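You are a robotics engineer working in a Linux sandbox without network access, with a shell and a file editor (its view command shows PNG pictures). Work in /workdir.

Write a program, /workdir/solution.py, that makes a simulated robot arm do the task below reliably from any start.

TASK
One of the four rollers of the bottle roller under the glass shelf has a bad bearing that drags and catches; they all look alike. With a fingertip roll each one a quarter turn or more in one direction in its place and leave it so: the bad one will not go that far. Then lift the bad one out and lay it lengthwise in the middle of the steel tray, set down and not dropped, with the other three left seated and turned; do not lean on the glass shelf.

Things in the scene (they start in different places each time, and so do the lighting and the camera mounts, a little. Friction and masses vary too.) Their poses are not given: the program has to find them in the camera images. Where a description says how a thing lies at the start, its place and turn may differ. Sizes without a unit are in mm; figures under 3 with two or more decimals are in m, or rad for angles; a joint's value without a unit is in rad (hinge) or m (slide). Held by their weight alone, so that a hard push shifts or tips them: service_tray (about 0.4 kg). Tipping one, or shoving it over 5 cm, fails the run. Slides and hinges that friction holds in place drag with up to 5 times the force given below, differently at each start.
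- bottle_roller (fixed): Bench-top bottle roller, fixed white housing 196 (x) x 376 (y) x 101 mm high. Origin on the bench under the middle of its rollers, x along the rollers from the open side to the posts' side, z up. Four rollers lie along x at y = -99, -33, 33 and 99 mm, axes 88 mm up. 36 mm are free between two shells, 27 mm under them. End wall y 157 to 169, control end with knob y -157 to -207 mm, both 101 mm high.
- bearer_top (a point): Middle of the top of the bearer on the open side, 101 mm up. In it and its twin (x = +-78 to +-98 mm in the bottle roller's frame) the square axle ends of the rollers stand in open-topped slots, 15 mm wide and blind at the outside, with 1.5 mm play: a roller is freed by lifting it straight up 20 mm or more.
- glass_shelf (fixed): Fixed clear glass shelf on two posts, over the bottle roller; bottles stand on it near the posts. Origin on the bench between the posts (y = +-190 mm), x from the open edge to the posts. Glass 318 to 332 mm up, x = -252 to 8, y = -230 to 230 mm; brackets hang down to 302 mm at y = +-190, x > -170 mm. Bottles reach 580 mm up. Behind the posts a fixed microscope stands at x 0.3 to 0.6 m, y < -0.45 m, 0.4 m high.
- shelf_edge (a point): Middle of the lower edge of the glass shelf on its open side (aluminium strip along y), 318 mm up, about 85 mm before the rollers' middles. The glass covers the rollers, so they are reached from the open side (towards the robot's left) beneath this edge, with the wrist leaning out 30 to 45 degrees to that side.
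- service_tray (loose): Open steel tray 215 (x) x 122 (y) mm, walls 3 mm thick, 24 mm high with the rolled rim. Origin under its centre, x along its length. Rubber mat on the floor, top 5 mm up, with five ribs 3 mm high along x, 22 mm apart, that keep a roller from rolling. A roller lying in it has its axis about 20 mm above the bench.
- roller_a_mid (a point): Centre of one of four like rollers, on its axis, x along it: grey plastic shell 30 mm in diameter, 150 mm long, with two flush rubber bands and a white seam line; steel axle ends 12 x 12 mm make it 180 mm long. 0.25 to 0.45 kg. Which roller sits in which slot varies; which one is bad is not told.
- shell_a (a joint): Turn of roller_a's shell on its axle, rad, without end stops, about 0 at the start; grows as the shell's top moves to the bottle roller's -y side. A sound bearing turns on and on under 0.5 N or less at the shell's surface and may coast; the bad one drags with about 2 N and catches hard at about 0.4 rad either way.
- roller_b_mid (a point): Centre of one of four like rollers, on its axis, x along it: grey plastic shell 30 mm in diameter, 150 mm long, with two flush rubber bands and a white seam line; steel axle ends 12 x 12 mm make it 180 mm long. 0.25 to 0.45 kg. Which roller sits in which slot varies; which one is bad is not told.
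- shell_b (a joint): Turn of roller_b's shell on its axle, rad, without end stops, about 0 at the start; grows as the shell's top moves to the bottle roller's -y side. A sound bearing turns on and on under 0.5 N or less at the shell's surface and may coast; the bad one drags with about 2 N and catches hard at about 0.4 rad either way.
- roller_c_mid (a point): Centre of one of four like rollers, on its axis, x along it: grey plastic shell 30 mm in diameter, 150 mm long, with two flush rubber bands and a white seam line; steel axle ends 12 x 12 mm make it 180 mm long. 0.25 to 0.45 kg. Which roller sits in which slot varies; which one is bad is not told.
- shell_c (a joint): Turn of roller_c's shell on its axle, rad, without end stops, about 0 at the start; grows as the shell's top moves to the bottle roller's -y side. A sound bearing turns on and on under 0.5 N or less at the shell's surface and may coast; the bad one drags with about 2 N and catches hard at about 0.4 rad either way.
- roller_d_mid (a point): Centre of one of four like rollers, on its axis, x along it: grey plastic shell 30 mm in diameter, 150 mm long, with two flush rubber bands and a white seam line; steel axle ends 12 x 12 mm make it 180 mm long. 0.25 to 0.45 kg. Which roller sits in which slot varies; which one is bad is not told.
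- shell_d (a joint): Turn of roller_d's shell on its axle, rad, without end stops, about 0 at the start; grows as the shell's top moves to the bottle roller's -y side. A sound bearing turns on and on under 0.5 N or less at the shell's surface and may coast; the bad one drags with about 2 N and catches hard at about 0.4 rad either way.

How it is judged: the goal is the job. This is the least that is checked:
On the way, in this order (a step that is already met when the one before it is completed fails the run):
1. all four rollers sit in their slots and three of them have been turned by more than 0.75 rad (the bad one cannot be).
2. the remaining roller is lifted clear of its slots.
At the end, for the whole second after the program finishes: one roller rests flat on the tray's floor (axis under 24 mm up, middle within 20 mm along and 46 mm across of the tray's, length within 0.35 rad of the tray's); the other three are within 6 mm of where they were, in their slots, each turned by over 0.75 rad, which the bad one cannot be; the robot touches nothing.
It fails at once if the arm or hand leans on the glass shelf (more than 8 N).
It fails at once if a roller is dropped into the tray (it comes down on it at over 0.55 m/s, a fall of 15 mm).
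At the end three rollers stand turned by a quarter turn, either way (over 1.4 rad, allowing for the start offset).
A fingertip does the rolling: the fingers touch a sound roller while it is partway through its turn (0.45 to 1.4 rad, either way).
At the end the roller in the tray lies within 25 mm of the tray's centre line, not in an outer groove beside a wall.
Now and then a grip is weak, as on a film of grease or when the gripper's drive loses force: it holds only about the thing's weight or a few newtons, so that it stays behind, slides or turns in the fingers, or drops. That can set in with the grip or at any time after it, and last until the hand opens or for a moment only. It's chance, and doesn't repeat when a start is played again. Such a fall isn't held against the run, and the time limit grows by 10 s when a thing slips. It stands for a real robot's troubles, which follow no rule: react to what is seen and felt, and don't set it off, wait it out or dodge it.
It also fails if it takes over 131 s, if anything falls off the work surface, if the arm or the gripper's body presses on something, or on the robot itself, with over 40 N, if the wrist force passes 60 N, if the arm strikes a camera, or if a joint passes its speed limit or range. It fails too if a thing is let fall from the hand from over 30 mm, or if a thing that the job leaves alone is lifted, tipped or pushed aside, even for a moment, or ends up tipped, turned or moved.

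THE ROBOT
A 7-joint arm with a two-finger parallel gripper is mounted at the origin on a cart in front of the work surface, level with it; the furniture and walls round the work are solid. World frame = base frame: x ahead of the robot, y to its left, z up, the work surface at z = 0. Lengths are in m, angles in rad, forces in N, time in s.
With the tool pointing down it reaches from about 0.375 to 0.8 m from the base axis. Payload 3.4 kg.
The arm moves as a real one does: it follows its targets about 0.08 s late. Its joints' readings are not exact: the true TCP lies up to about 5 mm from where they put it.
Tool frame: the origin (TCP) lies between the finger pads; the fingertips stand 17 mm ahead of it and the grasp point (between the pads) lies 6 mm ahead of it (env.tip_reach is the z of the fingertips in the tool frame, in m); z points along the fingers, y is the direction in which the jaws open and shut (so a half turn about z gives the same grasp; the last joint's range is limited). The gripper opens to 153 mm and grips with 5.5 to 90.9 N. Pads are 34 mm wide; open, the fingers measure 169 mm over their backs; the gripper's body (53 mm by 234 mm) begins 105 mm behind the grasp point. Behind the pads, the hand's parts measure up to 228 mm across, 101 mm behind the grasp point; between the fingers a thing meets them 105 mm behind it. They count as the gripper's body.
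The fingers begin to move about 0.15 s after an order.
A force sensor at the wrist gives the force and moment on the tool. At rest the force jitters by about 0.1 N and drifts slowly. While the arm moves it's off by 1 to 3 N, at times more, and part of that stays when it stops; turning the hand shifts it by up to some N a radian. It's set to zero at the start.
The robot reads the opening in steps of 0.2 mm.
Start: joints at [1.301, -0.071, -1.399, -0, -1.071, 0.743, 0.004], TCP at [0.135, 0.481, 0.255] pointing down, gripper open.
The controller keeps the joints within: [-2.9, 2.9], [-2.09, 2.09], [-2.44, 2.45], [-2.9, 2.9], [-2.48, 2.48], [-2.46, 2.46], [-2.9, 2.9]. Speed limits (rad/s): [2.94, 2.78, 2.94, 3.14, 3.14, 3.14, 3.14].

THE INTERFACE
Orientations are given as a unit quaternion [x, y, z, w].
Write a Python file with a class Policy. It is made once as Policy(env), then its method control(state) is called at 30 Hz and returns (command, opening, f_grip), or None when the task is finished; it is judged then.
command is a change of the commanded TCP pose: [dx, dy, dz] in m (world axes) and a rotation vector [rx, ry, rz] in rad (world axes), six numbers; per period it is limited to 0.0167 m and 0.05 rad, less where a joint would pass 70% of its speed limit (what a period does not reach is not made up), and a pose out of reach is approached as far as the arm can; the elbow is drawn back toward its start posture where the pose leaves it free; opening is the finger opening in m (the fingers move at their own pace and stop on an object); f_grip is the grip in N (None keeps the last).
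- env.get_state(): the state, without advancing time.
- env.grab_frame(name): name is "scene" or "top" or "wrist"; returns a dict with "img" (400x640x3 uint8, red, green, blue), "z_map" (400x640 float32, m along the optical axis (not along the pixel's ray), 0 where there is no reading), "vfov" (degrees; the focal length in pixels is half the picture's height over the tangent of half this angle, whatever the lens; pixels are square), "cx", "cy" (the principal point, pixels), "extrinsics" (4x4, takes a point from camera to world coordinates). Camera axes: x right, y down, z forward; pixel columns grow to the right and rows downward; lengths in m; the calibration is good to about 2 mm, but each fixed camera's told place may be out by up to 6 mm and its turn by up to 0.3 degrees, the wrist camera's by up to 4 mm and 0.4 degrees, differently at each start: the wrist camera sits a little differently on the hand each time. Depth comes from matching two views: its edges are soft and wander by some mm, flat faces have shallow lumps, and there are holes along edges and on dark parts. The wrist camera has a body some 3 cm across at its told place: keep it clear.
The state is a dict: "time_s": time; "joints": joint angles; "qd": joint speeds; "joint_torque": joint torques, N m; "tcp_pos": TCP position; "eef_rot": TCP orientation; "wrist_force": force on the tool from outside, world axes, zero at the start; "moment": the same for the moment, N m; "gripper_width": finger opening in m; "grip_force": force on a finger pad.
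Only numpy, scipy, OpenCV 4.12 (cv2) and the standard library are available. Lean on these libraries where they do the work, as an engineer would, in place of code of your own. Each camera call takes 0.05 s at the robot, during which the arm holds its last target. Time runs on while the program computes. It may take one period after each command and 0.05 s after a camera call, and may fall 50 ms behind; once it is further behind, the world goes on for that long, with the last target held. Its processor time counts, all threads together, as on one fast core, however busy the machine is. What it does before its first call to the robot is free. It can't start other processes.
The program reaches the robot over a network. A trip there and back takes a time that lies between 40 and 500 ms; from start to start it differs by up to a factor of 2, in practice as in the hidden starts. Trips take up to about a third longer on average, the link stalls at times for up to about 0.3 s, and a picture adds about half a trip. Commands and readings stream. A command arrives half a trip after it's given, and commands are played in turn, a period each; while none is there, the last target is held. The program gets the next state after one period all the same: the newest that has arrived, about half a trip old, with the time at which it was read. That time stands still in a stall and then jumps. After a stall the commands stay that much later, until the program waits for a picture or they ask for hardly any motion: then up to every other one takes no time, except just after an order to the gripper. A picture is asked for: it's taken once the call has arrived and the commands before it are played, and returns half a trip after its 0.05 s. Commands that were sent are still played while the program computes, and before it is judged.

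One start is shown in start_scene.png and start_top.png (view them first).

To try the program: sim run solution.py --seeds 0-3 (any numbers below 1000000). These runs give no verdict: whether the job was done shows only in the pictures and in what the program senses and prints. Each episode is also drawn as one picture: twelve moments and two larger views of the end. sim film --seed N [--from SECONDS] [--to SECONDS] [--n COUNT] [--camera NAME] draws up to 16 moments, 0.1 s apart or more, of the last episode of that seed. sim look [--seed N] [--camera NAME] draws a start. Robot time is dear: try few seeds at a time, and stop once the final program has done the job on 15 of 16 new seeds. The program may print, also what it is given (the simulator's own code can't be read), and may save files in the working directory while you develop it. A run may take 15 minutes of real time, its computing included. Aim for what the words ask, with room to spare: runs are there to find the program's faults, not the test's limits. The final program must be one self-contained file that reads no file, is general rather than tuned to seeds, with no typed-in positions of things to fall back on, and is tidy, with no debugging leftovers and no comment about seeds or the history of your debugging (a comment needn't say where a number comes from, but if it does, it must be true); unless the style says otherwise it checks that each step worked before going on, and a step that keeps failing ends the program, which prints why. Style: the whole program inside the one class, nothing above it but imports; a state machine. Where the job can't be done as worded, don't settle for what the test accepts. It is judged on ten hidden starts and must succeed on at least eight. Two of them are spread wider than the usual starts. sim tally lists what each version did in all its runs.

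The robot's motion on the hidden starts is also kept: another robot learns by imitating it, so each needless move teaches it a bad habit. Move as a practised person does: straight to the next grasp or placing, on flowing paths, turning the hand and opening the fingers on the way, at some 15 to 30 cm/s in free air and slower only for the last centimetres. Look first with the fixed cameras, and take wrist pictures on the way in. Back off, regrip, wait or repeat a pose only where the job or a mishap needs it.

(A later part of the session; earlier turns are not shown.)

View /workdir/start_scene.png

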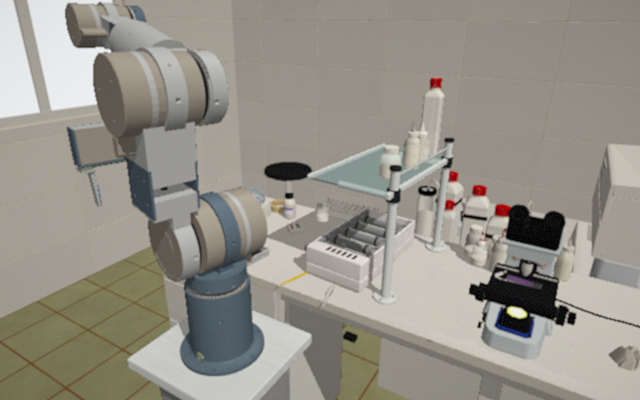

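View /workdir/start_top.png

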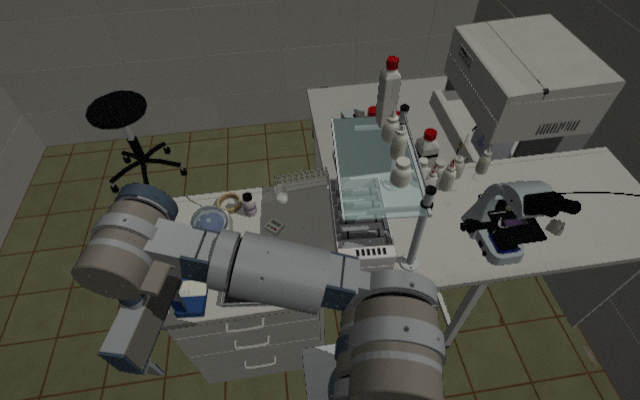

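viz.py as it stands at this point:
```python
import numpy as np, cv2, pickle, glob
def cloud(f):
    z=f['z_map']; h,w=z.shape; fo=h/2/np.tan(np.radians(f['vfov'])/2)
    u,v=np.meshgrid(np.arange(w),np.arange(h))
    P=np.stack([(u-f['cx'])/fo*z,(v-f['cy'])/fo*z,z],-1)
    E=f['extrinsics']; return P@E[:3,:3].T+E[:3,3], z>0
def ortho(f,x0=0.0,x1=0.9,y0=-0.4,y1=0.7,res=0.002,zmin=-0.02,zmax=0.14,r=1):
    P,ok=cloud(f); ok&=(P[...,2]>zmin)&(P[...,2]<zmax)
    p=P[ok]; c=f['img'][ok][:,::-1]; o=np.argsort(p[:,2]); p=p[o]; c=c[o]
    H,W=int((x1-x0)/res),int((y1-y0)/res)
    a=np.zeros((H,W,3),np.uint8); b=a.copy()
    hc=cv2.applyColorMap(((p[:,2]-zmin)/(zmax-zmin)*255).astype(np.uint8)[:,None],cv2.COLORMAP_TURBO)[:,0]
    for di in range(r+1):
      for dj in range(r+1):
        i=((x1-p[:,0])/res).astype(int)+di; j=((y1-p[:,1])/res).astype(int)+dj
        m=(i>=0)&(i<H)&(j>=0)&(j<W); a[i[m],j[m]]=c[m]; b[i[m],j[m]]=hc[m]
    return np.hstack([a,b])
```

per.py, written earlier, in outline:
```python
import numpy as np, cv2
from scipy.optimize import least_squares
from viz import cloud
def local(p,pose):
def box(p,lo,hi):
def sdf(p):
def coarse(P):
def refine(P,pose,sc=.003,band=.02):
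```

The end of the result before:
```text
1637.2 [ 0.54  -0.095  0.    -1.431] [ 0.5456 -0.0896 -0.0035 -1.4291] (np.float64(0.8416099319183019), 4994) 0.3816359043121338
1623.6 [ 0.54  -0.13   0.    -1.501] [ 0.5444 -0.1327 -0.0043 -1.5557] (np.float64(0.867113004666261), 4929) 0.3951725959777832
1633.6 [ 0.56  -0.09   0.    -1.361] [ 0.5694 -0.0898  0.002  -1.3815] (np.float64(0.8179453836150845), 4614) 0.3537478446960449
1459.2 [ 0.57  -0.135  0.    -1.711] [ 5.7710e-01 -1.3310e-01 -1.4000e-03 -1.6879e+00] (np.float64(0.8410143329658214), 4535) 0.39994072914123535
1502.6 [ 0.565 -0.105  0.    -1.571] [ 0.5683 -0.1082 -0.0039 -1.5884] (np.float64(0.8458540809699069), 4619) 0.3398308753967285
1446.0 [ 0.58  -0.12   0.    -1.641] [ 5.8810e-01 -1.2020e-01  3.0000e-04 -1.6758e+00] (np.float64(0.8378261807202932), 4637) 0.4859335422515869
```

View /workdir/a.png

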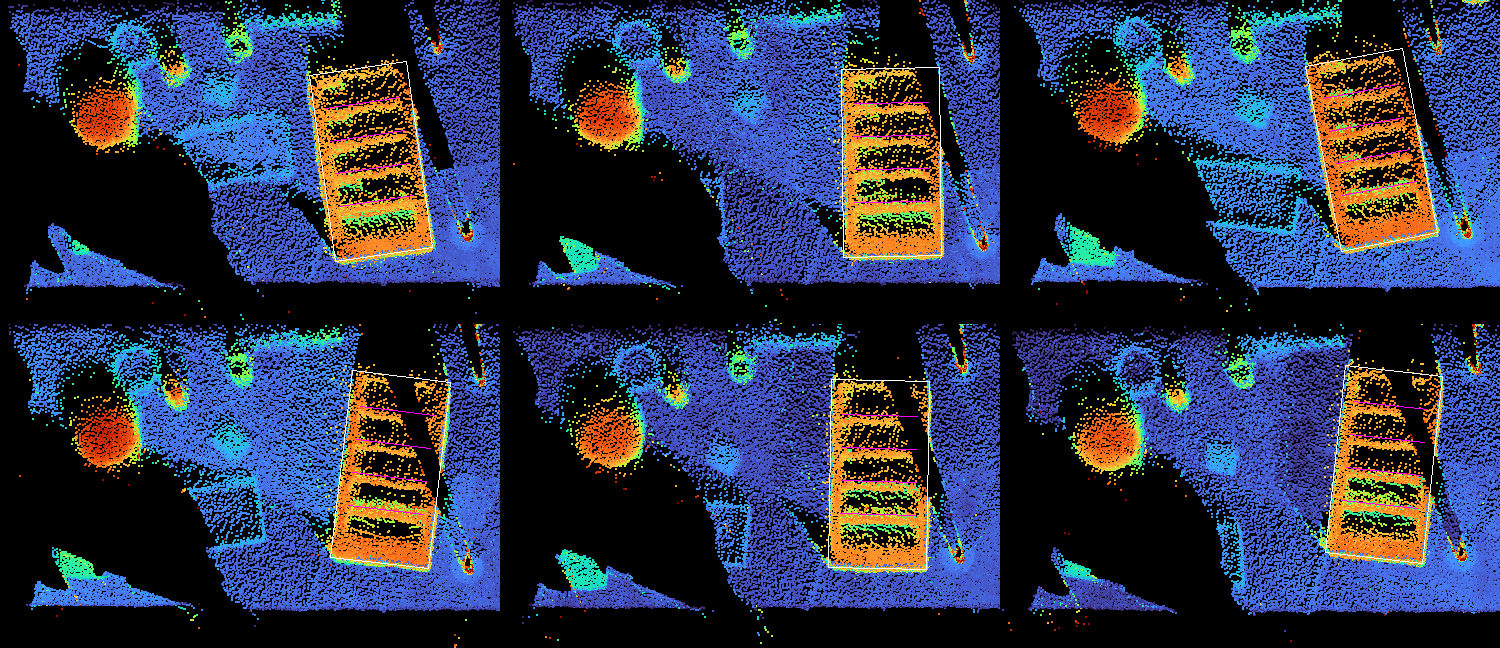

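```bash
cd /workdir; rm -f d/q_*; (sed -n '/^def cloud/,/return P@/p' viz.py; sed -e '/^from viz/d' -e '/^if __name__/,$d' per.py) > lib.txt
cat > base.txt <<'E'
import pickle,time
from scipy.spatial.transform import Rotation as Ro
class Base:
    def __init__(s, env):
        s.env=env; s.g=s.run(); s.log=[]; s.fr=[]; s.op=.153; s.f=20; s.p=None; s.tag=''
    def control(s, st):
        s.st=st
        if s.p is None: s.p=st['tcp_pos'].copy(); s.R=Ro.from_quat(st['eef_rot'])
        s.log.append((dict(st),s.p.copy(),s.R.as_quat(),s.tag))
        try: p,R=next(s.g)
        except StopIteration:
            pickle.dump((s.log,s.fr,s.H),open('d/q_%d.pkl'%(time.time()*1000),'wb')); return None
        c=np.r_[p-s.p,(R*s.R.inv()).as_rotvec()]; s.p=p; s.R=R
        return c,s.op,s.f
    def go(s,p,R=None,v=.2,T=None):
        R=s.R if R is None else R; p0,R0=s.p,s.R; w=(R*R0.inv()).as_rotvec()
        n=int(30*(T or max(np.linalg.norm(p-p0)/v,np.linalg.norm(w)/.6,.3)))
        for i in range(1,n+1):
            u=i/n; u=u*u*(3-2*u); yield p0+u*(p-p0),Ro.from_rotvec(u*w)*R0
    def wait(s,t):
        for i in range(int(t*30)): yield s.p,s.R
    def snap(s,*cs):
        for c in cs: s.fr.append((c,s.env.grab_frame(c),s.env.get_state()))
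    def W(s,x,y,z): return s.H[:3]+Ro.from_euler('z',s.H[3]).apply([x,y,z])
    def ori(s,t): return Ro.from_euler('z',s.H[3])*Ro.from_euler('y',-np.radians(t))*Ro.from_euler('x',np.pi)
E
cat lib.txt base.txt > probe2.py; sed -i '1i import numpy as np' probe2.py; cat >> probe2.py <<'E'
class Policy(Base):
    def run(s):
        P,ok=cloud(s.env.grab_frame('scene')); P=P[ok]; s.H=refine(P,coarse(P)[1])[0]; s.H[2]=0
        yield from s.go(np.array([.42,.30,.28]),s.ori(0)); yield from s.wait(.3); s.snap('wrist','top','scene')
        s.op=.054
        yield from s.go(s.W(-.17,0,.21),s.ori(35)); yield from s.wait(.3); s.snap('wrist','top','scene')
        s.op=0
        yield from s.go(s.W(-.08,0,.16),s.ori(40)); yield from s.wait(.5); s.snap('wrist')
        yield from s.go(s.W(-.03,-.033,.145)); yield from s.wait(.8); s.snap('wrist','scene')
        s.tag='down'; yield from s.wait(.3); f0=s.st['wrist_force'].copy()
        while s.st['wrist_force'][2]-f0[2]<4 and s.p[2]>.115: yield s.p-[0,0,.004/30],s.R
        s.tag='hold'; yield from s.wait(1); s.snap('wrist')
        s.tag='up'
        for i in range(45): yield s.p+[0,0,.003/30],s.R
        yield from s.go(s.p+[0,0,.02]); yield from s.wait(.5)
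E
sim run probe2.py --seeds 0
cat > sh.py <<'E'
import pickle,glob,sys,numpy as np,cv2
np.set_printoptions(precision=4,suppress=True,linewidth=200)
log,fr,H=pickle.load(open(sorted(glob.glob('d/q_*'))[-1],'rb'))
ims=[f['img'][...,::-1] for c,f,s in fr]
while len(ims)%3: ims.append(ims[0]*0)
cv2.imwrite('a.png',np.vstack([np.hstack(ims[i:i+3]) for i in range(0,len(ims),3)]))
E
python3 -c "
exec(open('sh.py').read())
for i,(st,p,q,t) in enumerate(log):
    if i%(4 if t else 10)==0: print('%.2f'%st['time_s'],t,p,(st['tcp_pos']-p)*1e3,st['wrist_force'].round(2),st['joints'].round(2),st['gripper_width'])
"
```

View /workdir/a.png

```text
seed 0: ran (21.42 s)
  peaks (forces smoothed over 0.04 s; joint_speed as a share of its limit): {'wrist_N': 8.6, 'joint_speed': 0.33}
seed 0 drawn, picture: /workdir/pics/film_7_0.png
1 run
0.00  [0.1352 0.4813 0.2553] [0. 0. 0.] [0. 0. 0.] [ 1.3  -0.07 -1.4   0.   -1.07  0.74  0.  ] 0.15285200000000002
0.72  [0.1648 0.4625 0.2579] [-29.6113  18.8126  -2.5596] [-0.    0.08  0.09] [ 1.3  -0.07 -1.4   0.   -1.07  0.74  0.  ] 0.15285200000000002
1.04  [0.2354 0.4175 0.264 ] [-88.8558  56.7593  -7.3283] [-0.99  1.44  0.48] [ 1.27 -0.08 -1.4   0.   -1.08  0.74 -0.04] 0.15285200000000002
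1.40  [0.3197 0.3638 0.2713] [-110.0361   69.8804   -9.1829] [-1.41  2.39 -0.79] [ 1.12 -0.12 -1.43  0.   -1.1   0.74 -0.3 ] 0.15285200000000002
1.70  [0.3904 0.3189 0.2774] [-105.9967   66.8566   -9.0424] [-2.01  0.38 -0.18] [ 0.94 -0.13 -1.42  0.   -1.1   0.74 -0.6 ] 0.15285200000000002
2.06  [0.42 0.3  0.28] [-50.2216  31.1216  -3.925 ] [-2.31  0.03  0.42] [ 0.73 -0.08 -1.36  0.   -1.08  0.77 -0.94] 0.15285200000000002
4.13  [0.4202 0.2996 0.2799] [-0.4621  0.8372  0.323 ] [-3.6  -0.44  0.14] [ 0.62 -0.02 -1.31  0.   -1.05  0.8  -1.14] 0.15285200000000002
4.47  [0.4428 0.2568 0.2664] [-22.9717  43.5363  13.6835] [-3.64  0.12 -0.13] [ 0.62 -0.02 -1.31  0.   -1.05  0.8  -1.14] 0.15285200000000002
4.81  [0.4855 0.1758 0.241 ] [-54.4968 103.7541  33.4118] [-4.32 -1.03 -0.48] [ 0.63 -0.   -1.3  -0.05 -1.05  0.81 -1.15] 0.12529200000000001
5.15  [0.5246 0.1015 0.2176] [-53.7509 104.4214  34.0773] [-6.79 -1.43 -4.33] [ 0.64  0.06 -1.32 -0.25 -1.05  0.82 -1.18] 0.056604
5.49  [0.5374 0.0772 0.21  ] [-23.7637  45.4544  14.4119] [-4.04 -2.49 -2.4 ] [ 0.63  0.14 -1.36 -0.46 -1.03  0.81 -1.2 ] 0.054060000000000004
7.53  [0.5392 0.068  0.2048] [-1.6618  9.3174  5.3664] [-3.39 -1.78 -4.51] [ 0.62  0.19 -1.4  -0.56 -1.02  0.79 -1.2 ] 0.054060000000000004
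7.85  [ 0.5535 -0.0069  0.1624] [-15.8658  83.9938  47.3614] [-3.08 -1.67 -4.26] [ 0.62  0.19 -1.4  -0.56 -1.02  0.78 -1.2 ] 0.054060000000000004
8.16  [ 0.5544 -0.0112  0.16  ] [-8.8023 40.2967 22.2162] [-6.01 -2.06 -4.47] [ 0.57  0.18 -1.49 -0.61 -1.01  0.72 -1.21] 0.008268
9.06  [ 0.5484 -0.0255  0.1561] [ 6.2202 15.2799  4.0177] [-3.41 -2.4  -4.88] [ 0.53  0.18 -1.55 -0.65 -0.99  0.66 -1.2 ] 0.000424
9.39  [ 0.5314 -0.0665  0.145 ] [23.2345 55.5921 15.0642] [-3.78 -1.6  -4.3 ] [ 0.53  0.18 -1.56 -0.65 -0.99  0.66 -1.2 ] 0.000424
9.72  [ 0.5314 -0.0665  0.145 ] [-6.1713 -4.991  -1.909 ] [-6.05 -5.2  -6.9 ] [ 0.45  0.07 -1.71 -0.67 -1.02  0.57 -1.23] 0.000424
10.07  [ 0.5314 -0.0665  0.145 ] [2.3424 1.9024 1.1621] [-3.21 -2.07 -5.2 ] [ 0.46  0.08 -1.7  -0.67 -1.01  0.56 -1.23] 0.000424
11.23 down [ 0.5314 -0.0665  0.145 ] [ 0.0542 -0.0566  0.1652] [-3.12 -2.17 -4.89] [ 0.46  0.08 -1.7  -0.67 -1.01  0.57 -1.23] 0.000424
11.32 down [ 0.5314 -0.0665  0.145 ] [ 0.0478 -0.0105  0.182 ] [-3.32 -2.27 -4.87] [ 0.46  0.08 -1.7  -0.67 -1.01  0.57 -1.23] 0.000424
11.49 down [ 0.5314 -0.0665  0.1449] [ 0.0777 -0.0079  0.3227] [-3.31 -2.34 -4.69] [ 0.46  0.08 -1.7  -0.67 -1.01  0.57 -1.23] 0.000424
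11.59 down [ 0.5314 -0.0665  0.1443] [ 0.0593 -0.0126  0.8479] [-3.3  -2.32 -4.6 ] [ 0.46  0.08 -1.7  -0.67 -1.01  0.57 -1.23] 0.000424
11.75 down [ 0.5314 -0.0665  0.1438] [ 0.0787 -0.0363  1.4089] [-3.15 -2.55 -4.81] [ 0.46  0.08 -1.7  -0.67 -1.01  0.57 -1.23] 0.000424
11.89 down [ 0.5314 -0.0665  0.1433] [0.0445 0.0125 1.8572] [-2.87 -2.59 -5.01] [ 0.46  0.08 -1.7  -0.67 -1.01  0.57 -1.23] 0.000424
12.00 down [ 0.5314 -0.0665  0.1427] [0.0521 0.0232 2.2316] [-3.15 -2.43 -4.85] [ 0.46  0.08 -1.7  -0.67 -1.01  0.57 -1.23] 0.000424
12.17 down [ 0.5314 -0.0665  0.1422] [-0.068  -0.0945  2.309 ] [-3.22 -2.42 -4.98] [ 0.46  0.08 -1.7  -0.67 -1.01  0.57 -1.23] 0.000424
12.30 down [ 0.5314 -0.0665  0.1417] [-0.1855 -0.1167  2.2565] [-3.45 -2.2  -5.  ] [ 0.46  0.08 -1.7  -0.67 -1.01  0.57 -1.23] 0.000424
12.39 down [ 0.5314 -0.0665  0.1411] [-0.1163 -0.0219  2.2197] [-3.35 -2.14 -4.95] [ 0.46  0.08 -1.7  -0.67 -1.01  0.57 -1.23] 0.000424
12.55 down [ 0.5314 -0.0665  0.1406] [-0.1007 -0.0215  1.946 ] [-3.26 -2.18 -4.57] [ 0.46  0.08 -1.7  -0.67 -1.01  0.56 -1.23] 0.000424
12.69 down [ 0.5314 -0.0665  0.1401] [-0.0368  0.0178  1.9457] [-3.36 -2.46 -4.82] [ 0.46  0.08 -1.71 -0.67 -1.01  0.56 -1.23] 0.000424
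12.83 down [ 0.5314 -0.0665  0.1395] [-0.0124  0.0174  1.8798] [-3.35 -2.29 -4.59] [ 0.46  0.08 -1.71 -0.67 -1.01  0.56 -1.23] 0.000424
12.95 down [ 0.5314 -0.0665  0.139 ] [0.026  0.0307 1.9465] [-3.35 -2.5  -4.62] [ 0.46  0.08 -1.71 -0.67 -1.01  0.56 -1.23] 0.000424
13.09 down [ 0.5314 -0.0665  0.1385] [-0.0036  0.0079  1.7852] [-3.12 -2.24 -4.82] [ 0.46  0.08 -1.71 -0.67 -1.01  0.56 -1.23] 0.000424
13.22 down [ 0.5314 -0.0665  0.1379] [-0.0155  0.0107  1.7964] [-3.3  -2.47 -4.6 ] [ 0.46  0.08 -1.71 -0.67 -1.01  0.56 -1.23] 0.000424
13.36 down [ 0.5314 -0.0665  0.1374] [0.0163 0.0149 1.8458] [-3.22 -2.35 -4.84] [ 0.46  0.08 -1.71 -0.67 -1.01  0.56 -1.23] 0.000424
13.48 down [ 0.5314 -0.0665  0.1369] [0.0404 0.0461 1.8899] [-3.61 -2.17 -4.79] [ 0.46  0.08 -1.71 -0.67 -1.01  0.56 -1.22] 0.000424
13.63 down [ 0.5314 -0.0665  0.1363] [0.0789 0.1134 1.7569] [-3.42 -2.31 -4.85] [ 0.46  0.08 -1.71 -0.67 -1.01  0.56 -1.22] 0.000424
13.74 down [ 0.5314 -0.0665  0.1358] [-0.0344 -0.0043  1.8359] [-3.34 -2.43 -4.69] [ 0.46  0.08 -1.71 -0.67 -1.01  0.56 -1.22] 0.000424
13.90 down [ 0.5314 -0.0665  0.1353] [-0.0323  0.0223  1.7232] [-3.47 -2.57 -4.64] [ 0.46  0.09 -1.71 -0.67 -1.01  0.56 -1.22] 0.000424
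14.03 down [ 0.5314 -0.0665  0.1347] [0.0217 0.0684 1.784 ] [-3.5  -2.47 -4.73] [ 0.46  0.09 -1.71 -0.67 -1.01  0.56 -1.22] 0.000424
14.17 down [ 0.5314 -0.0665  0.1342] [0.0301 0.07   1.7981] [-3.38 -2.08 -4.55] [ 0.46  0.09 -1.71 -0.67 -1.01  0.56 -1.22] 0.000424
14.28 down [ 0.5314 -0.0665  0.1337] [-0.0228  0.0837  1.8259] [-3.39 -2.33 -4.79] [ 0.46  0.09 -1.71 -0.67 -1.    0.56 -1.22] 0.000424
14.39 down [ 0.5314 -0.0665  0.1331] [0.0358 0.0961 2.0578] [-3.32 -2.39 -4.72] [ 0.46  0.09 -1.71 -0.67 -1.    0.56 -1.22] 0.000424
14.51 down [ 0.5314 -0.0665  0.1326] [0.0446 0.0806 2.0156] [-3.24 -2.19 -4.35] [ 0.46  0.09 -1.71 -0.67 -1.    0.56 -1.22] 0.000424
14.68 down [ 0.5314 -0.0665  0.1321] [-0.1017  0.0272  1.8413] [-3.43 -2.34 -4.82] [ 0.46  0.09 -1.71 -0.67 -1.    0.56 -1.22] 0.000424
14.82 down [ 0.5314 -0.0665  0.1315] [0.001  0.0797 1.9034] [-3.41 -2.32 -4.63] [ 0.46  0.09 -1.71 -0.67 -1.    0.56 -1.22] 0.000424
14.95 down [ 0.5314 -0.0665  0.131 ] [-0.0402  0.0681  1.8108] [-3.43 -2.52 -4.94] [ 0.46  0.09 -1.71 -0.67 -1.    0.56 -1.22] 0.000424
15.10 down [ 0.5314 -0.0665  0.1305] [-0.0686  0.0687  1.7171] [-3.22 -2.13 -4.57] [ 0.46  0.09 -1.72 -0.67 -1.    0.56 -1.22] 0.000424
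15.18 down [ 0.5314 -0.0665  0.1299] [-0.0122  0.0862  1.9631] [-3.42 -2.2  -4.74] [ 0.46  0.09 -1.72 -0.67 -1.    0.56 -1.22] 0.000424
15.37 down [ 0.5314 -0.0665  0.1294] [0.0565 0.1027 1.8092] [-3.33 -2.46 -4.9 ] [ 0.46  0.09 -1.72 -0.67 -1.    0.56 -1.22] 0.000424
15.47 down [ 0.5314 -0.0665  0.1289] [0.0204 0.005  1.9958] [-3.33 -2.4  -4.04] [ 0.46  0.09 -1.72 -0.67 -1.    0.55 -1.21] 0.000424
15.62 down [ 0.5314 -0.0665  0.1283] [ 0.1146 -0.058   2.0738] [-3.   -2.07 -2.82] [ 0.46  0.09 -1.72 -0.67 -1.    0.55 -1.21] 0.000424
15.76 down [ 0.5314 -0.0665  0.1278] [ 0.1489 -0.0531  2.2523] [-2.92 -2.14 -1.84] [ 0.46  0.09 -1.72 -0.67 -1.    0.55 -1.21] 0.000424
15.90 down [ 0.5314 -0.0665  0.1273] [ 0.248  -0.0309  2.2882] [-3.13 -2.02 -0.61] [ 0.46  0.09 -1.72 -0.67 -1.    0.55 -1.21] 0.000424
16.01 hold [ 0.5314 -0.0665  0.1273] [ 0.2579 -0.0967  1.8167] [-3.42 -1.76  1.11] [ 0.46  0.09 -1.72 -0.67 -1.    0.55 -1.21] 0.000424
16.17 hold [ 0.5314 -0.0665  0.1273] [ 0.3255 -0.1769  1.3611] [-3.44 -1.68  2.3 ] [ 0.46  0.09 -1.72 -0.67 -1.    0.55 -1.21] 0.000424
16.28 hold [ 0.5314 -0.0665  0.1273] [ 0.3626 -0.1706  1.0576] [-3.8  -1.22  3.46] [ 0.46  0.09 -1.72 -0.67 -1.    0.55 -1.21] 0.000424
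16.40 hold [ 0.5314 -0.0665  0.1273] [ 0.3492 -0.2261  0.9737] [-4.05 -1.27  3.61] [ 0.46  0.1  -1.72 -0.67 -1.    0.55 -1.21] 0.000424
16.57 hold [ 0.5314 -0.0665  0.1273] [ 0.3597 -0.2208  0.9841] [-3.77 -1.02  3.72] [ 0.46  0.1  -1.72 -0.67 -1.    0.55 -1.21] 0.000424
16.70 hold [ 0.5314 -0.0665  0.1273] [ 0.3553 -0.213   0.9564] [-3.86 -1.21  3.65] [ 0.46  0.1  -1.72 -0.67 -1.    0.55 -1.21] 0.000424
16.81 hold [ 0.5314 -0.0665  0.1273] [ 0.3278 -0.2163  0.9494] [-4.12 -0.97  3.63] [ 0.46  0.1  -1.72 -0.67 -1.    0.55 -1.21] 0.000424
17.53 up [ 0.5314 -0.0665  0.1275] [ 0.3473 -0.2038  0.7489] [-3.87 -1.14  3.47] [ 0.46  0.1  -1.72 -0.67 -1.    0.55 -1.21] 0.000424
17.67 up [ 0.5314 -0.0665  0.1279] [ 0.3283 -0.2078  0.3621] [-3.96 -1.29  3.81] [ 0.46  0.1  -1.72 -0.67 -1.    0.55 -1.21] 0.000424
17.80 up [ 0.5314 -0.0665  0.1283] [ 0.3425 -0.2217 -0.0312] [-3.91 -0.91  3.65] [ 0.46  0.1  -1.72 -0.67 -1.    0.55 -1.21] 0.000424
17.88 up [ 0.5314 -0.0665  0.1287] [ 0.3757 -0.2361 -0.385 ] [-4.03 -1.16  3.67] [ 0.46  0.09 -1.72 -0.67 -1.    0.55 -1.21] 0.000424
18.02 up [ 0.5314 -0.0665  0.1291] [ 0.3163 -0.2481 -0.8625] [-3.78 -1.11  3.86] [ 0.46  0.1  -1.72 -0.67 -1.    0.55 -1.21] 0.000424
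18.20 up [ 0.5314 -0.0665  0.1295] [ 0.3392 -0.2494 -1.2515] [-3.93 -1.13  3.56] [ 0.46  0.1  -1.72 -0.67 -1.    0.55 -1.21] 0.000424
18.30 up [ 0.5314 -0.0665  0.1299] [ 0.3588 -0.202  -1.5818] [-3.65 -1.37  3.22] [ 0.46  0.09 -1.72 -0.67 -1.    0.55 -1.21] 0.000424
18.47 up [ 0.5314 -0.0665  0.1303] [ 0.4891 -0.1355 -1.7532] [-3.51 -1.76  1.32] [ 0.46  0.09 -1.72 -0.67 -1.    0.55 -1.21] 0.000424
18.58 up [ 0.5314 -0.0665  0.1307] [ 0.667  -0.0192 -1.8958] [-3.36 -1.86  0.86] [ 0.46  0.09 -1.72 -0.67 -1.    0.55 -1.21] 0.000424
18.73 up [ 0.5314 -0.0665  0.1311] [ 0.7234 -0.0547 -1.9979] [-3.22 -1.61 -0.25] [ 0.46  0.09 -1.72 -0.67 -1.    0.55 -1.21] 0.000424
18.86 up [ 0.5314 -0.0665  0.1315] [ 0.3634 -0.1612 -1.8315] [-3.24 -1.39 -1.92] [ 0.46  0.09 -1.72 -0.67 -1.    0.55 -1.21] 0.000424
18.97 up [ 0.5314 -0.0665  0.1325] [ 0.1247 -0.117  -2.3078] [-3.41 -1.95 -3.05] [ 0.46  0.09 -1.72 -0.67 -1.    0.55 -1.21] 0.000424
19.12 up [ 0.5314 -0.0665  0.1434] [  0.0858   0.0272 -12.6397] [-3.23 -2.31 -3.76] [ 0.46  0.09 -1.72 -0.67 -1.    0.55 -1.22] 0.000424
19.26 up [ 0.5314 -0.0665  0.1518] [ -0.1027  -0.0555 -20.6139] [-3.53 -2.28 -5.01] [ 0.46  0.09 -1.72 -0.67 -1.    0.56 -1.22] 0.000424
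19.40 up [ 0.5314 -0.0665  0.1518] [ -0.323   -0.1546 -19.7839] [-3.21 -2.68 -6.31] [ 0.46  0.09 -1.72 -0.67 -1.    0.56 -1.22] 0.000424
19.52 up [ 0.5314 -0.0665  0.1518] [ -1.5122  -0.9797 -12.2628] [-3.7  -3.3  -5.79] [ 0.46  0.08 -1.71 -0.67 -1.01  0.56 -1.23] 0.000424
19.66 up [ 0.5314 -0.0665  0.1518] [1.4583 0.5206 0.1173] [-3.08 -1.4  -4.06] [ 0.46  0.07 -1.69 -0.67 -1.01  0.57 -1.24] 0.000424
```

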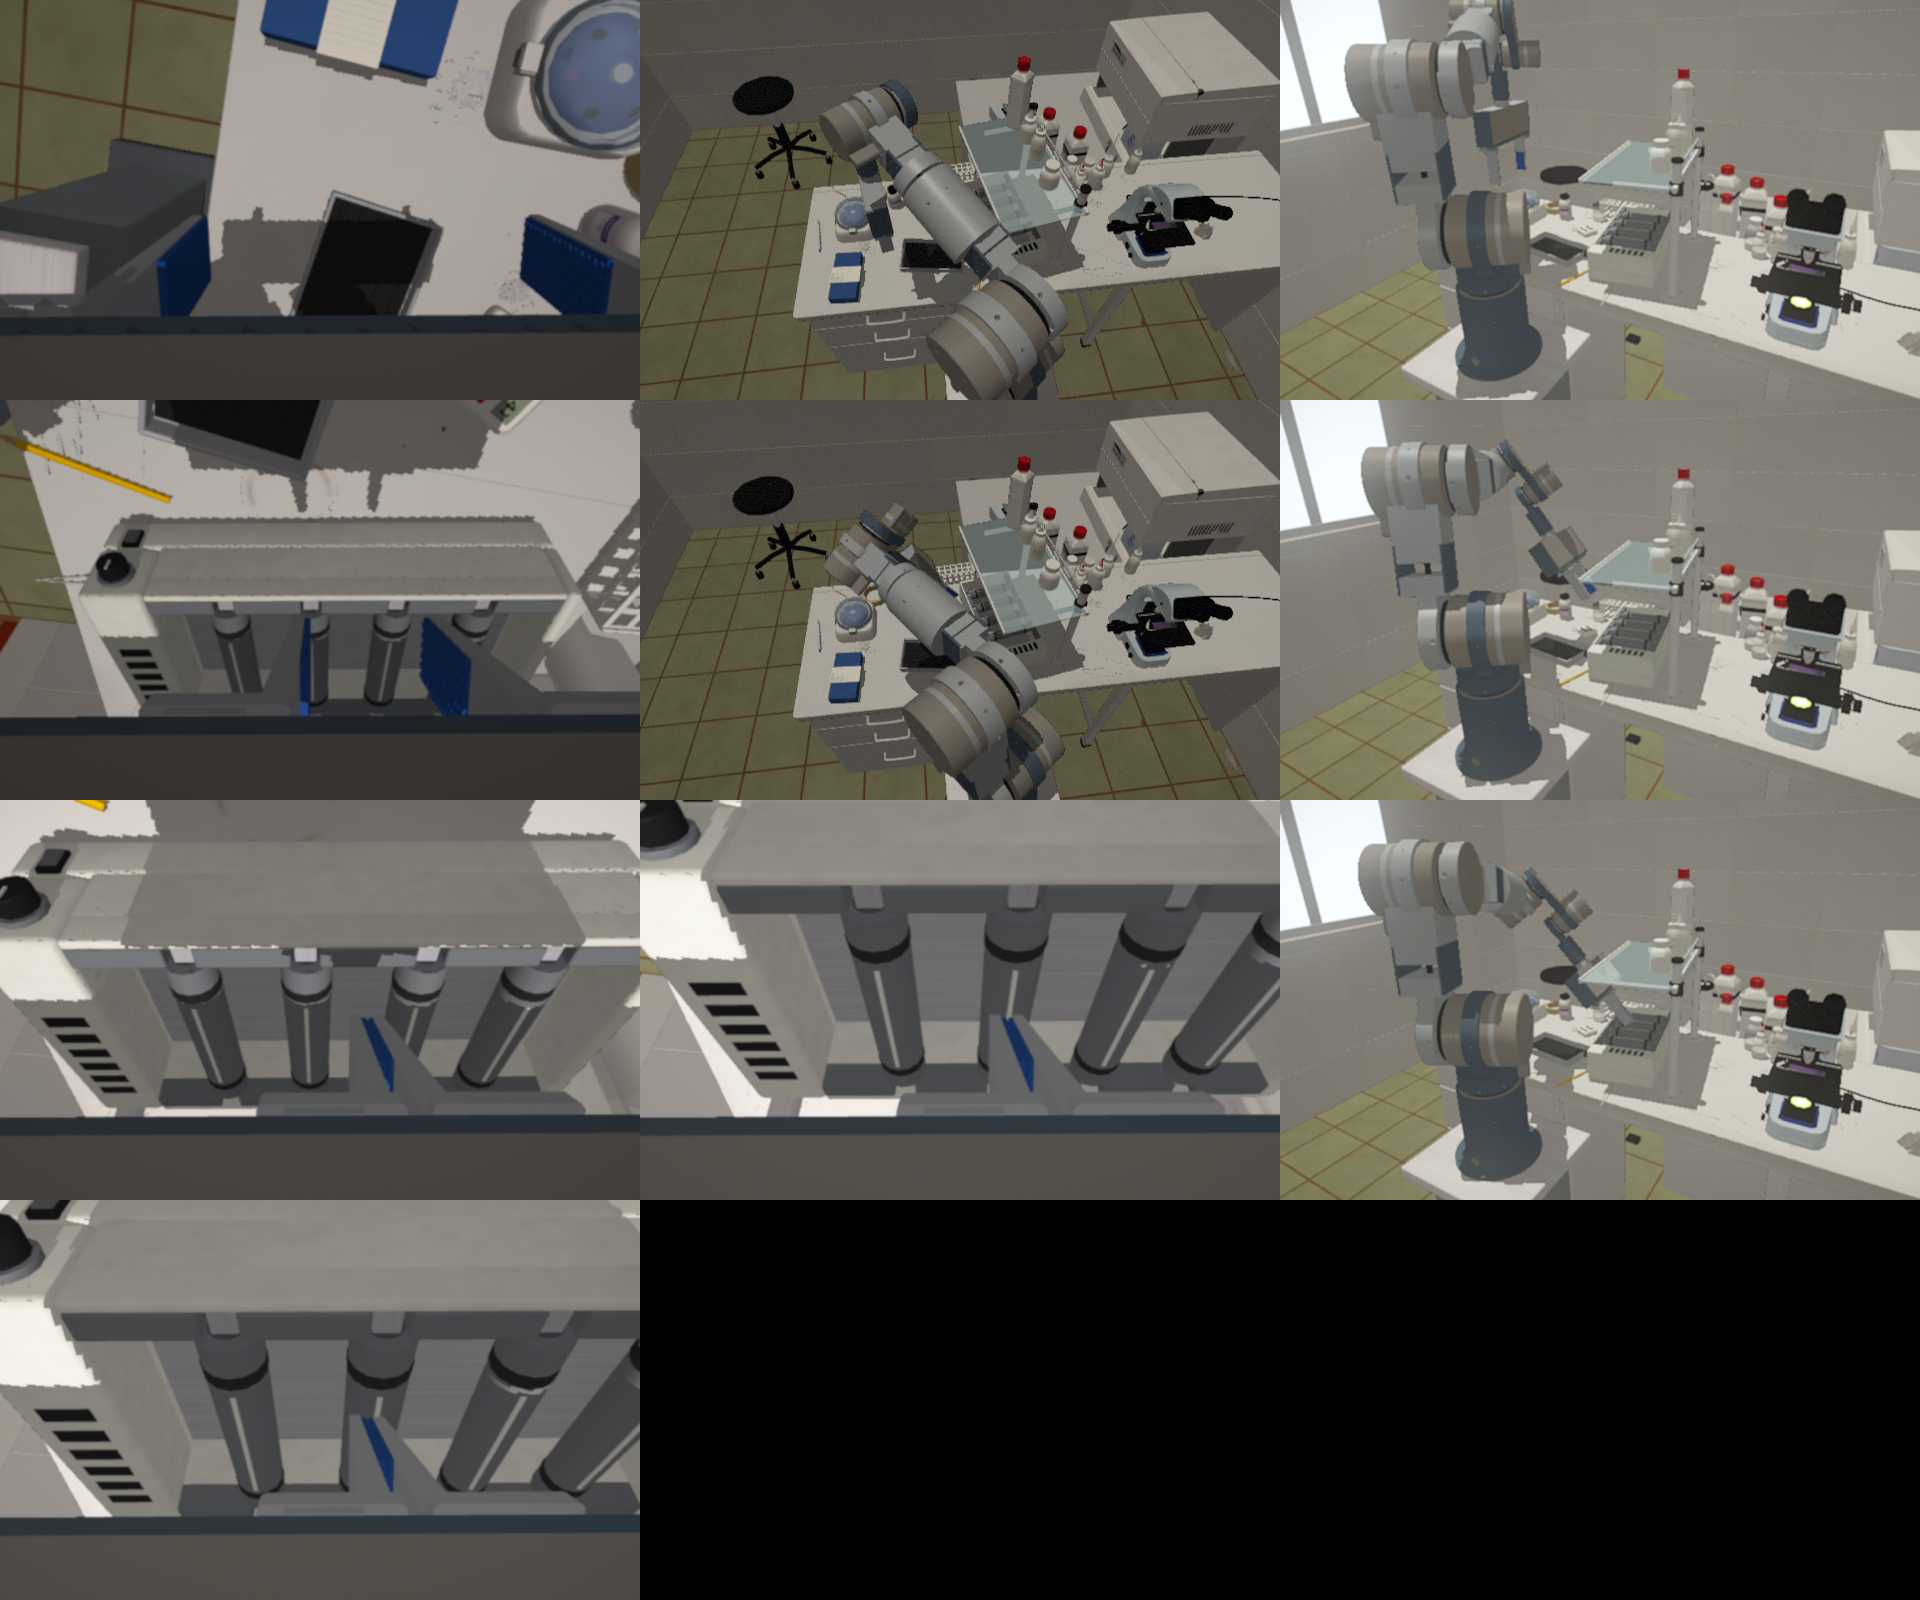

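```bash
cd /workdir; cat > an.py <<'E'
exec(open('sh.py').read())
from per import *
from viz import *
from scipy.spatial.transform import Rotation as Ro
print(H); out=[]
for c,f,st in fr:
    if c!='wrist': continue
    P,ok=cloud(f); R=Ro.from_quat(st['eef_rot']).as_matrix()
    T=(P-st['tcp_pos'])@R
    print('cam in tool',(f['extrinsics'][:3,3]-st['tcp_pos'])@R, st['gripper_width'])
    im=f['img'].astype(int); blue=(im[...,2]>1.6*im[...,0]+8)&(np.abs(T[...,0])<.03)&(np.abs(T[...,2])<.04)&ok
    for sg in(-1,1):
        b=T[blue&(sg*T[...,1]>0)]
        if len(b): print(len(b),np.percentile(b,[2,50,98],axis=0).T.ravel()*1e3)
    if st['tcp_pos'][1]<.2:
        m=ok&~((T[...,2]<.025)&(np.abs(T[...,0])<.04))
        r=refine(P[m],H,.002,.012); print(r)
    d=cv2.applyColorMap((np.clip((f['z_map']-.1)/.4,0,1)*255).astype(np.uint8),cv2.COLORMAP_TURBO); d[~ok]=0
    out.append(d)
    if len(out)in(2,4):
        m=ok&(T[...,2]<.025)&(np.abs(T[...,0])<.04); p=T[m]; col=f['img'][m][:,::-1]
        a=np.full((400,640,3),255,np.uint8)
        for (k,o) in((1,200),(0,520)):
            i=(p[:,2]*3000+300).astype(int); j=(p[:,k]*3000+o).astype(int); mm=(i>=0)&(i<400)&(j>=0)&(j<640); a[i[mm],j[mm]]=col[mm]
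            cv2.drawMarker(a,(o,351),(0,0,255))
        globals().setdefault('ex',[]).append(a)
out=out[:4]+ex
cv2.imwrite('a.png',np.vstack([np.hstack(out[i:i+2]) for i in (0,2,4)]))
cv2.imwrite('b.png',np.vstack([ortho(fr[i][1],.25,.75,-.1,.5,.001,-.01,.04,r) for i,r in((0,1),(1,3))]))
E
python3 an.py
```

View /workdir/a.png

View /workdir/b.png

```text
[ 0.5694 -0.0898  0.     -1.3815]
cam in tool [-0.0643  0.0207 -0.1892] 0.15285200000000002
5105 [-12.5686   0.5549  17.0935 -80.6816 -78.971  -77.7973 -39.0236 -17.0763  13.7261]
2735 [-12.7856   0.0424  16.9478  73.4465  74.0589  76.3735 -39.1143 -17.8875  10.9379]
cam in tool [-0.0646  0.0209 -0.1889] 0.054060000000000004
2703 [-13.1215  -0.2961  16.3519 -31.1459 -29.3001 -28.4791 -39.1383 -17.7157  17.07  ]
331 [-13.6388 -12.7811   7.7428  24.6577  26.007   27.6895 -39.3265 -24.1104  13.2049]
(array([ 0.5754, -0.0877,  0.0059, -1.3791]), np.float64(0.9777247414478918), 2514)
cam in tool [-0.064   0.02   -0.1903] 0.000424
457 [-13.2162 -12.3831 -11.04    -5.6681  -3.497   -0.287  -39.1536 -19.1246  15.77  ]
(array([ 0.576 , -0.0872,  0.0063, -1.3792]), np.float64(0.9765220851571826), 2513)
cam in tool [-0.0649  0.0207 -0.1894] 0.000424
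419 [-13.9579 -13.1253 -11.8635  -4.6818  -2.9457  -0.0954 -39.41   -18.9292  14.1523]
47 [-14.3573 -13.7099 -13.3032   0.0603   0.316    0.8161 -38.5473 -16.7096   8.9322]
(array([ 0.5762, -0.0872,  0.006 , -1.3793]), np.float64(0.9782608695652174), 2530)
cam in tool [-0.0646  0.0208 -0.1892] 0.000424
408 [-13.5409 -12.8805 -11.904   -4.374   -2.7812  -0.0829 -39.1256 -18.9751  12.3322]
72 [-13.8938 -13.3499 -12.8416   0.0206   0.445    1.0403 -39.4242 -18.7365   9.5864]
(array([ 0.5764, -0.0871,  0.0061, -1.3792]), np.float64(0.9788254095085897), 2503)
```

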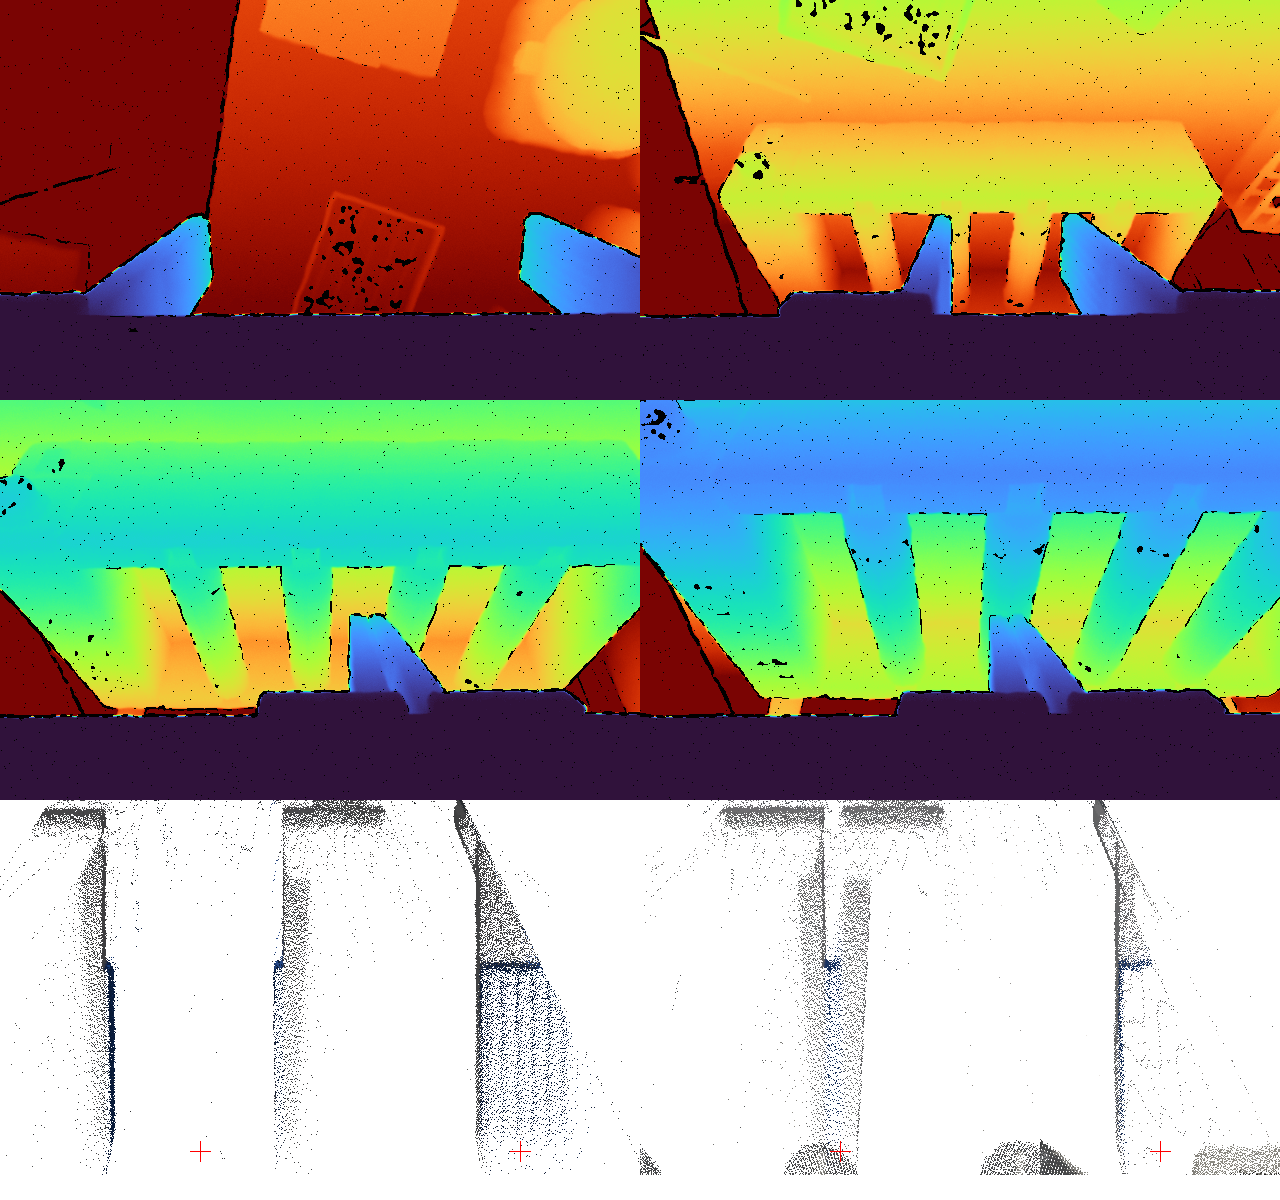

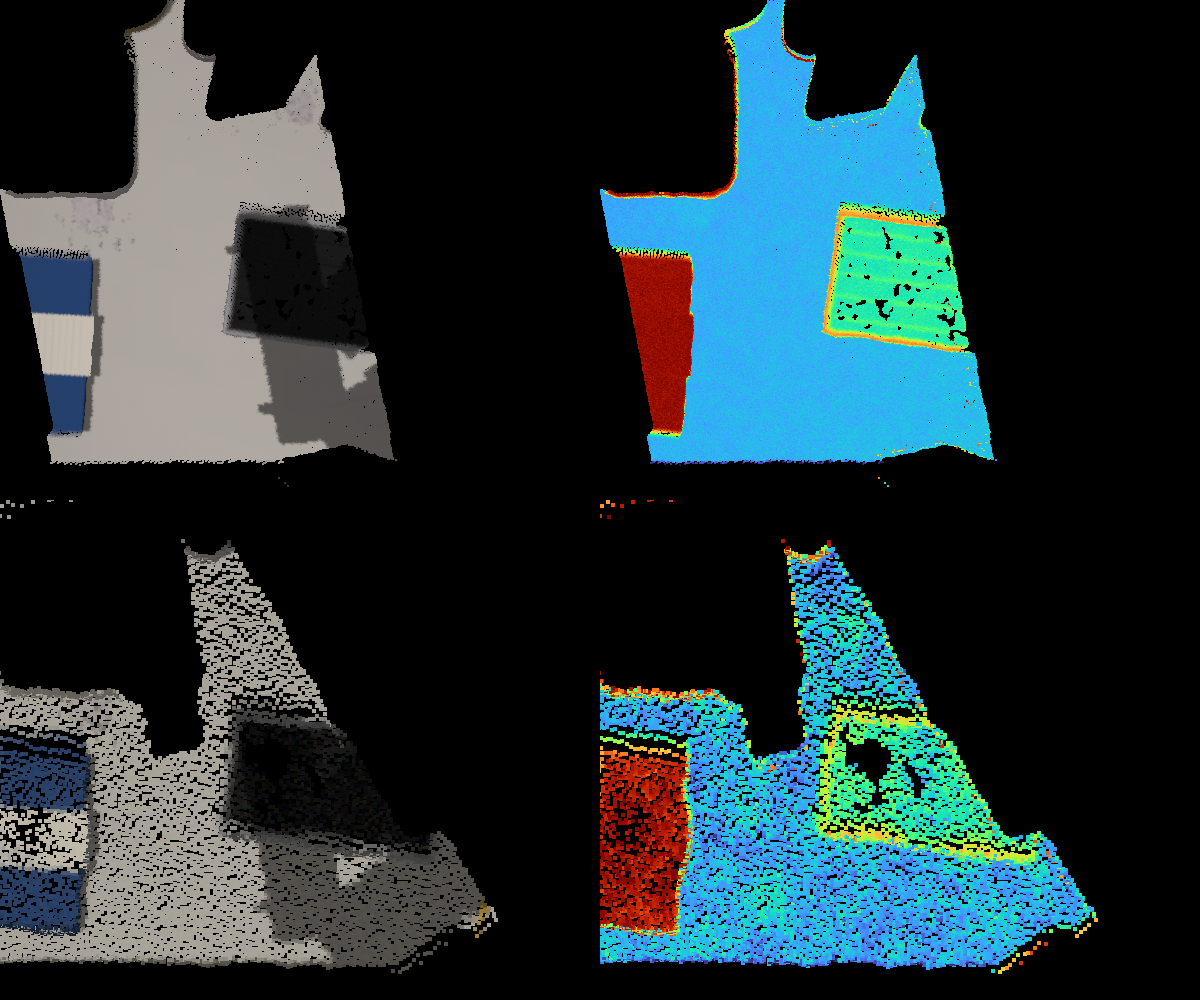

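```bash
cd /workdir; cat > an2.py <<'E'
exec(open('sh.py').read())
from per import *
from viz import *
from scipy.spatial.transform import Rotation as Ro
for f in sorted(glob.glob('d/p_*')):
    st,F=pickle.load(open(f,'rb'))
    P,ok=cloud(F['scene']); P=P[ok]; h=refine(P,coarse(P)[1])[0]
    for c in('scene','top'):
        P,ok=cloud(F[c]); q=local(P[ok],h); m=(abs(q[:,2]-.328)<.012)&(abs(q[:,0])<.2)
        print(c,[np.percentile(q[m&(abs(q[:,1]-y)<.04),0],2).round(3) for y in(-.15,0,.15)],end=' ')
    f=F['wrist']; P,ok=cloud(f); R=Ro.from_quat(st['eef_rot']).as_matrix(); T=((P-st['tcp_pos'])@R); im=f['img'].astype(int); w=st['gripper_width']/2
    near=ok&(abs(T[...,0])<.03)&(abs(T[...,2]+.02)<.05)&(abs(abs(T[...,1])-w)<.02)
    blue=near&(im[...,2]>1.6*im[...,0]+8)
    print()
    for sg in(-1,1):
        s=sg*T[...,1]>0; face=near&s&(abs(T[...,0])<.008)&(abs(T[...,2]+.02)<.015); y=np.median(T[face][:,1])
        side=near&s&(abs(sg*(T[...,1]-y)-.005)<.002)&(abs(T[...,2]+.02)<.015)
        print('   ',face.sum(),side.sum(),'y',round((y-sg*w)*1e3,2),'x',round(np.median(T[side][:,0])*1e3,2),'z',np.percentile(T[blue&s][:,2],[1,3,10])*1e3)
a=np.full((900,1200,3),255,np.uint8)
for c,f,st in fr:
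    if c=='wrist' : continue
    P,ok=cloud(f); T=(P[ok]-st['tcp_pos'])@Ro.from_quat(st['eef_rot']).as_matrix(); col=f['img'][ok][:,::-1]
    m=(abs(T[:,0])<.15)&(abs(T[:,1])<.15)&(T[:,2]<.02)&(T[:,2]>-.58)&(abs(P[ok][:,2]-.326)+(P[ok][:,1]>.02)>.02)
    for k,o in((0,300),(1,900)):
        for p,cc in zip(T[m],col[m]): cv2.circle(a,(int(o+p[k]*1500),int(860+p[2]*1500)),1,[int(x) for x in cc],-1)
for o in(300,900):
    for d in(-.05,0,.05): cv2.line(a,(int(o+d*1500),0),(int(o+d*1500),900),(0,0,255))
for z in range(6): cv2.line(a,(0,860-150*z),(1200,860-150*z),(0,0,255))
cv2.imwrite('a.png',a)
E
python3 an2.py
```

View /workdir/a.png

```text
scene [np.float64(-0.075), np.float64(-0.079), np.float64(-0.078)] top [np.float64(-0.085), np.float64(-0.089), np.float64(-0.091)] 
    1567 211 y 1.44 x -14.87 z [-47.4721 -45.4393 -44.6507]
    923 235 y 1.58 x -14.54 z [-46.4715 -45.668  -44.7896]
scene [np.float64(-0.07), np.float64(-0.08), np.float64(-0.086)] top [np.float64(-0.065), np.float64(-0.074), np.float64(-0.08)] 
    1621 224 y -1.54 x -16.11 z [-46.4127 -45.6056 -43.1296]
    896 239 y -1.2 x -16.13 z [-47.6647 -46.7188 -45.7508]
scene [np.float64(-0.087), np.float64(-0.081), np.float64(-0.079)] top [np.float64(-0.094), np.float64(-0.091), np.float64(-0.088)] 
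    1646 240 y -2.42 x -14.29 z [-45.6388 -44.6899 -42.5209]
    852 259 y -2.28 x -13.71 z [-46.7363 -46.1551 -45.3042]
scene [np.float64(-0.07), np.float64(-0.082), np.float64(-0.095)] top [np.float64(-0.07), np.float64(-0.077), np.float64(-0.085)] 
    1598 217 y -1.96 x -13.03 z [-44.9829 -44.1957 -42.1045]
    910 251 y -1.88 x -13.52 z [-44.908  -44.2341 -43.279 ]
scene [np.float64(-0.083), np.float64(-0.088), np.float64(-0.08)] top [np.float64(-0.082), np.float64(-0.08), np.float64(-0.076)] 
    1406 197 y -2.34 x -18.86 z [-43.853  -43.0779 -40.6871]
    733 204 y -2.16 x -19.34 z [-44.7184 -43.6422 -42.7776]
scene [np.float64(-0.073), np.float64(-0.084), np.float64(-0.086)] top [np.float64(-0.073), np.float64(-0.079), np.float64(-0.082)] 
    1413 191 y -1.21 x -17.83 z [-42.786  -41.7573 -39.5154]
    836 248 y -1.46 x -16.96 z [-43.5395 -42.3601 -41.3114]
```

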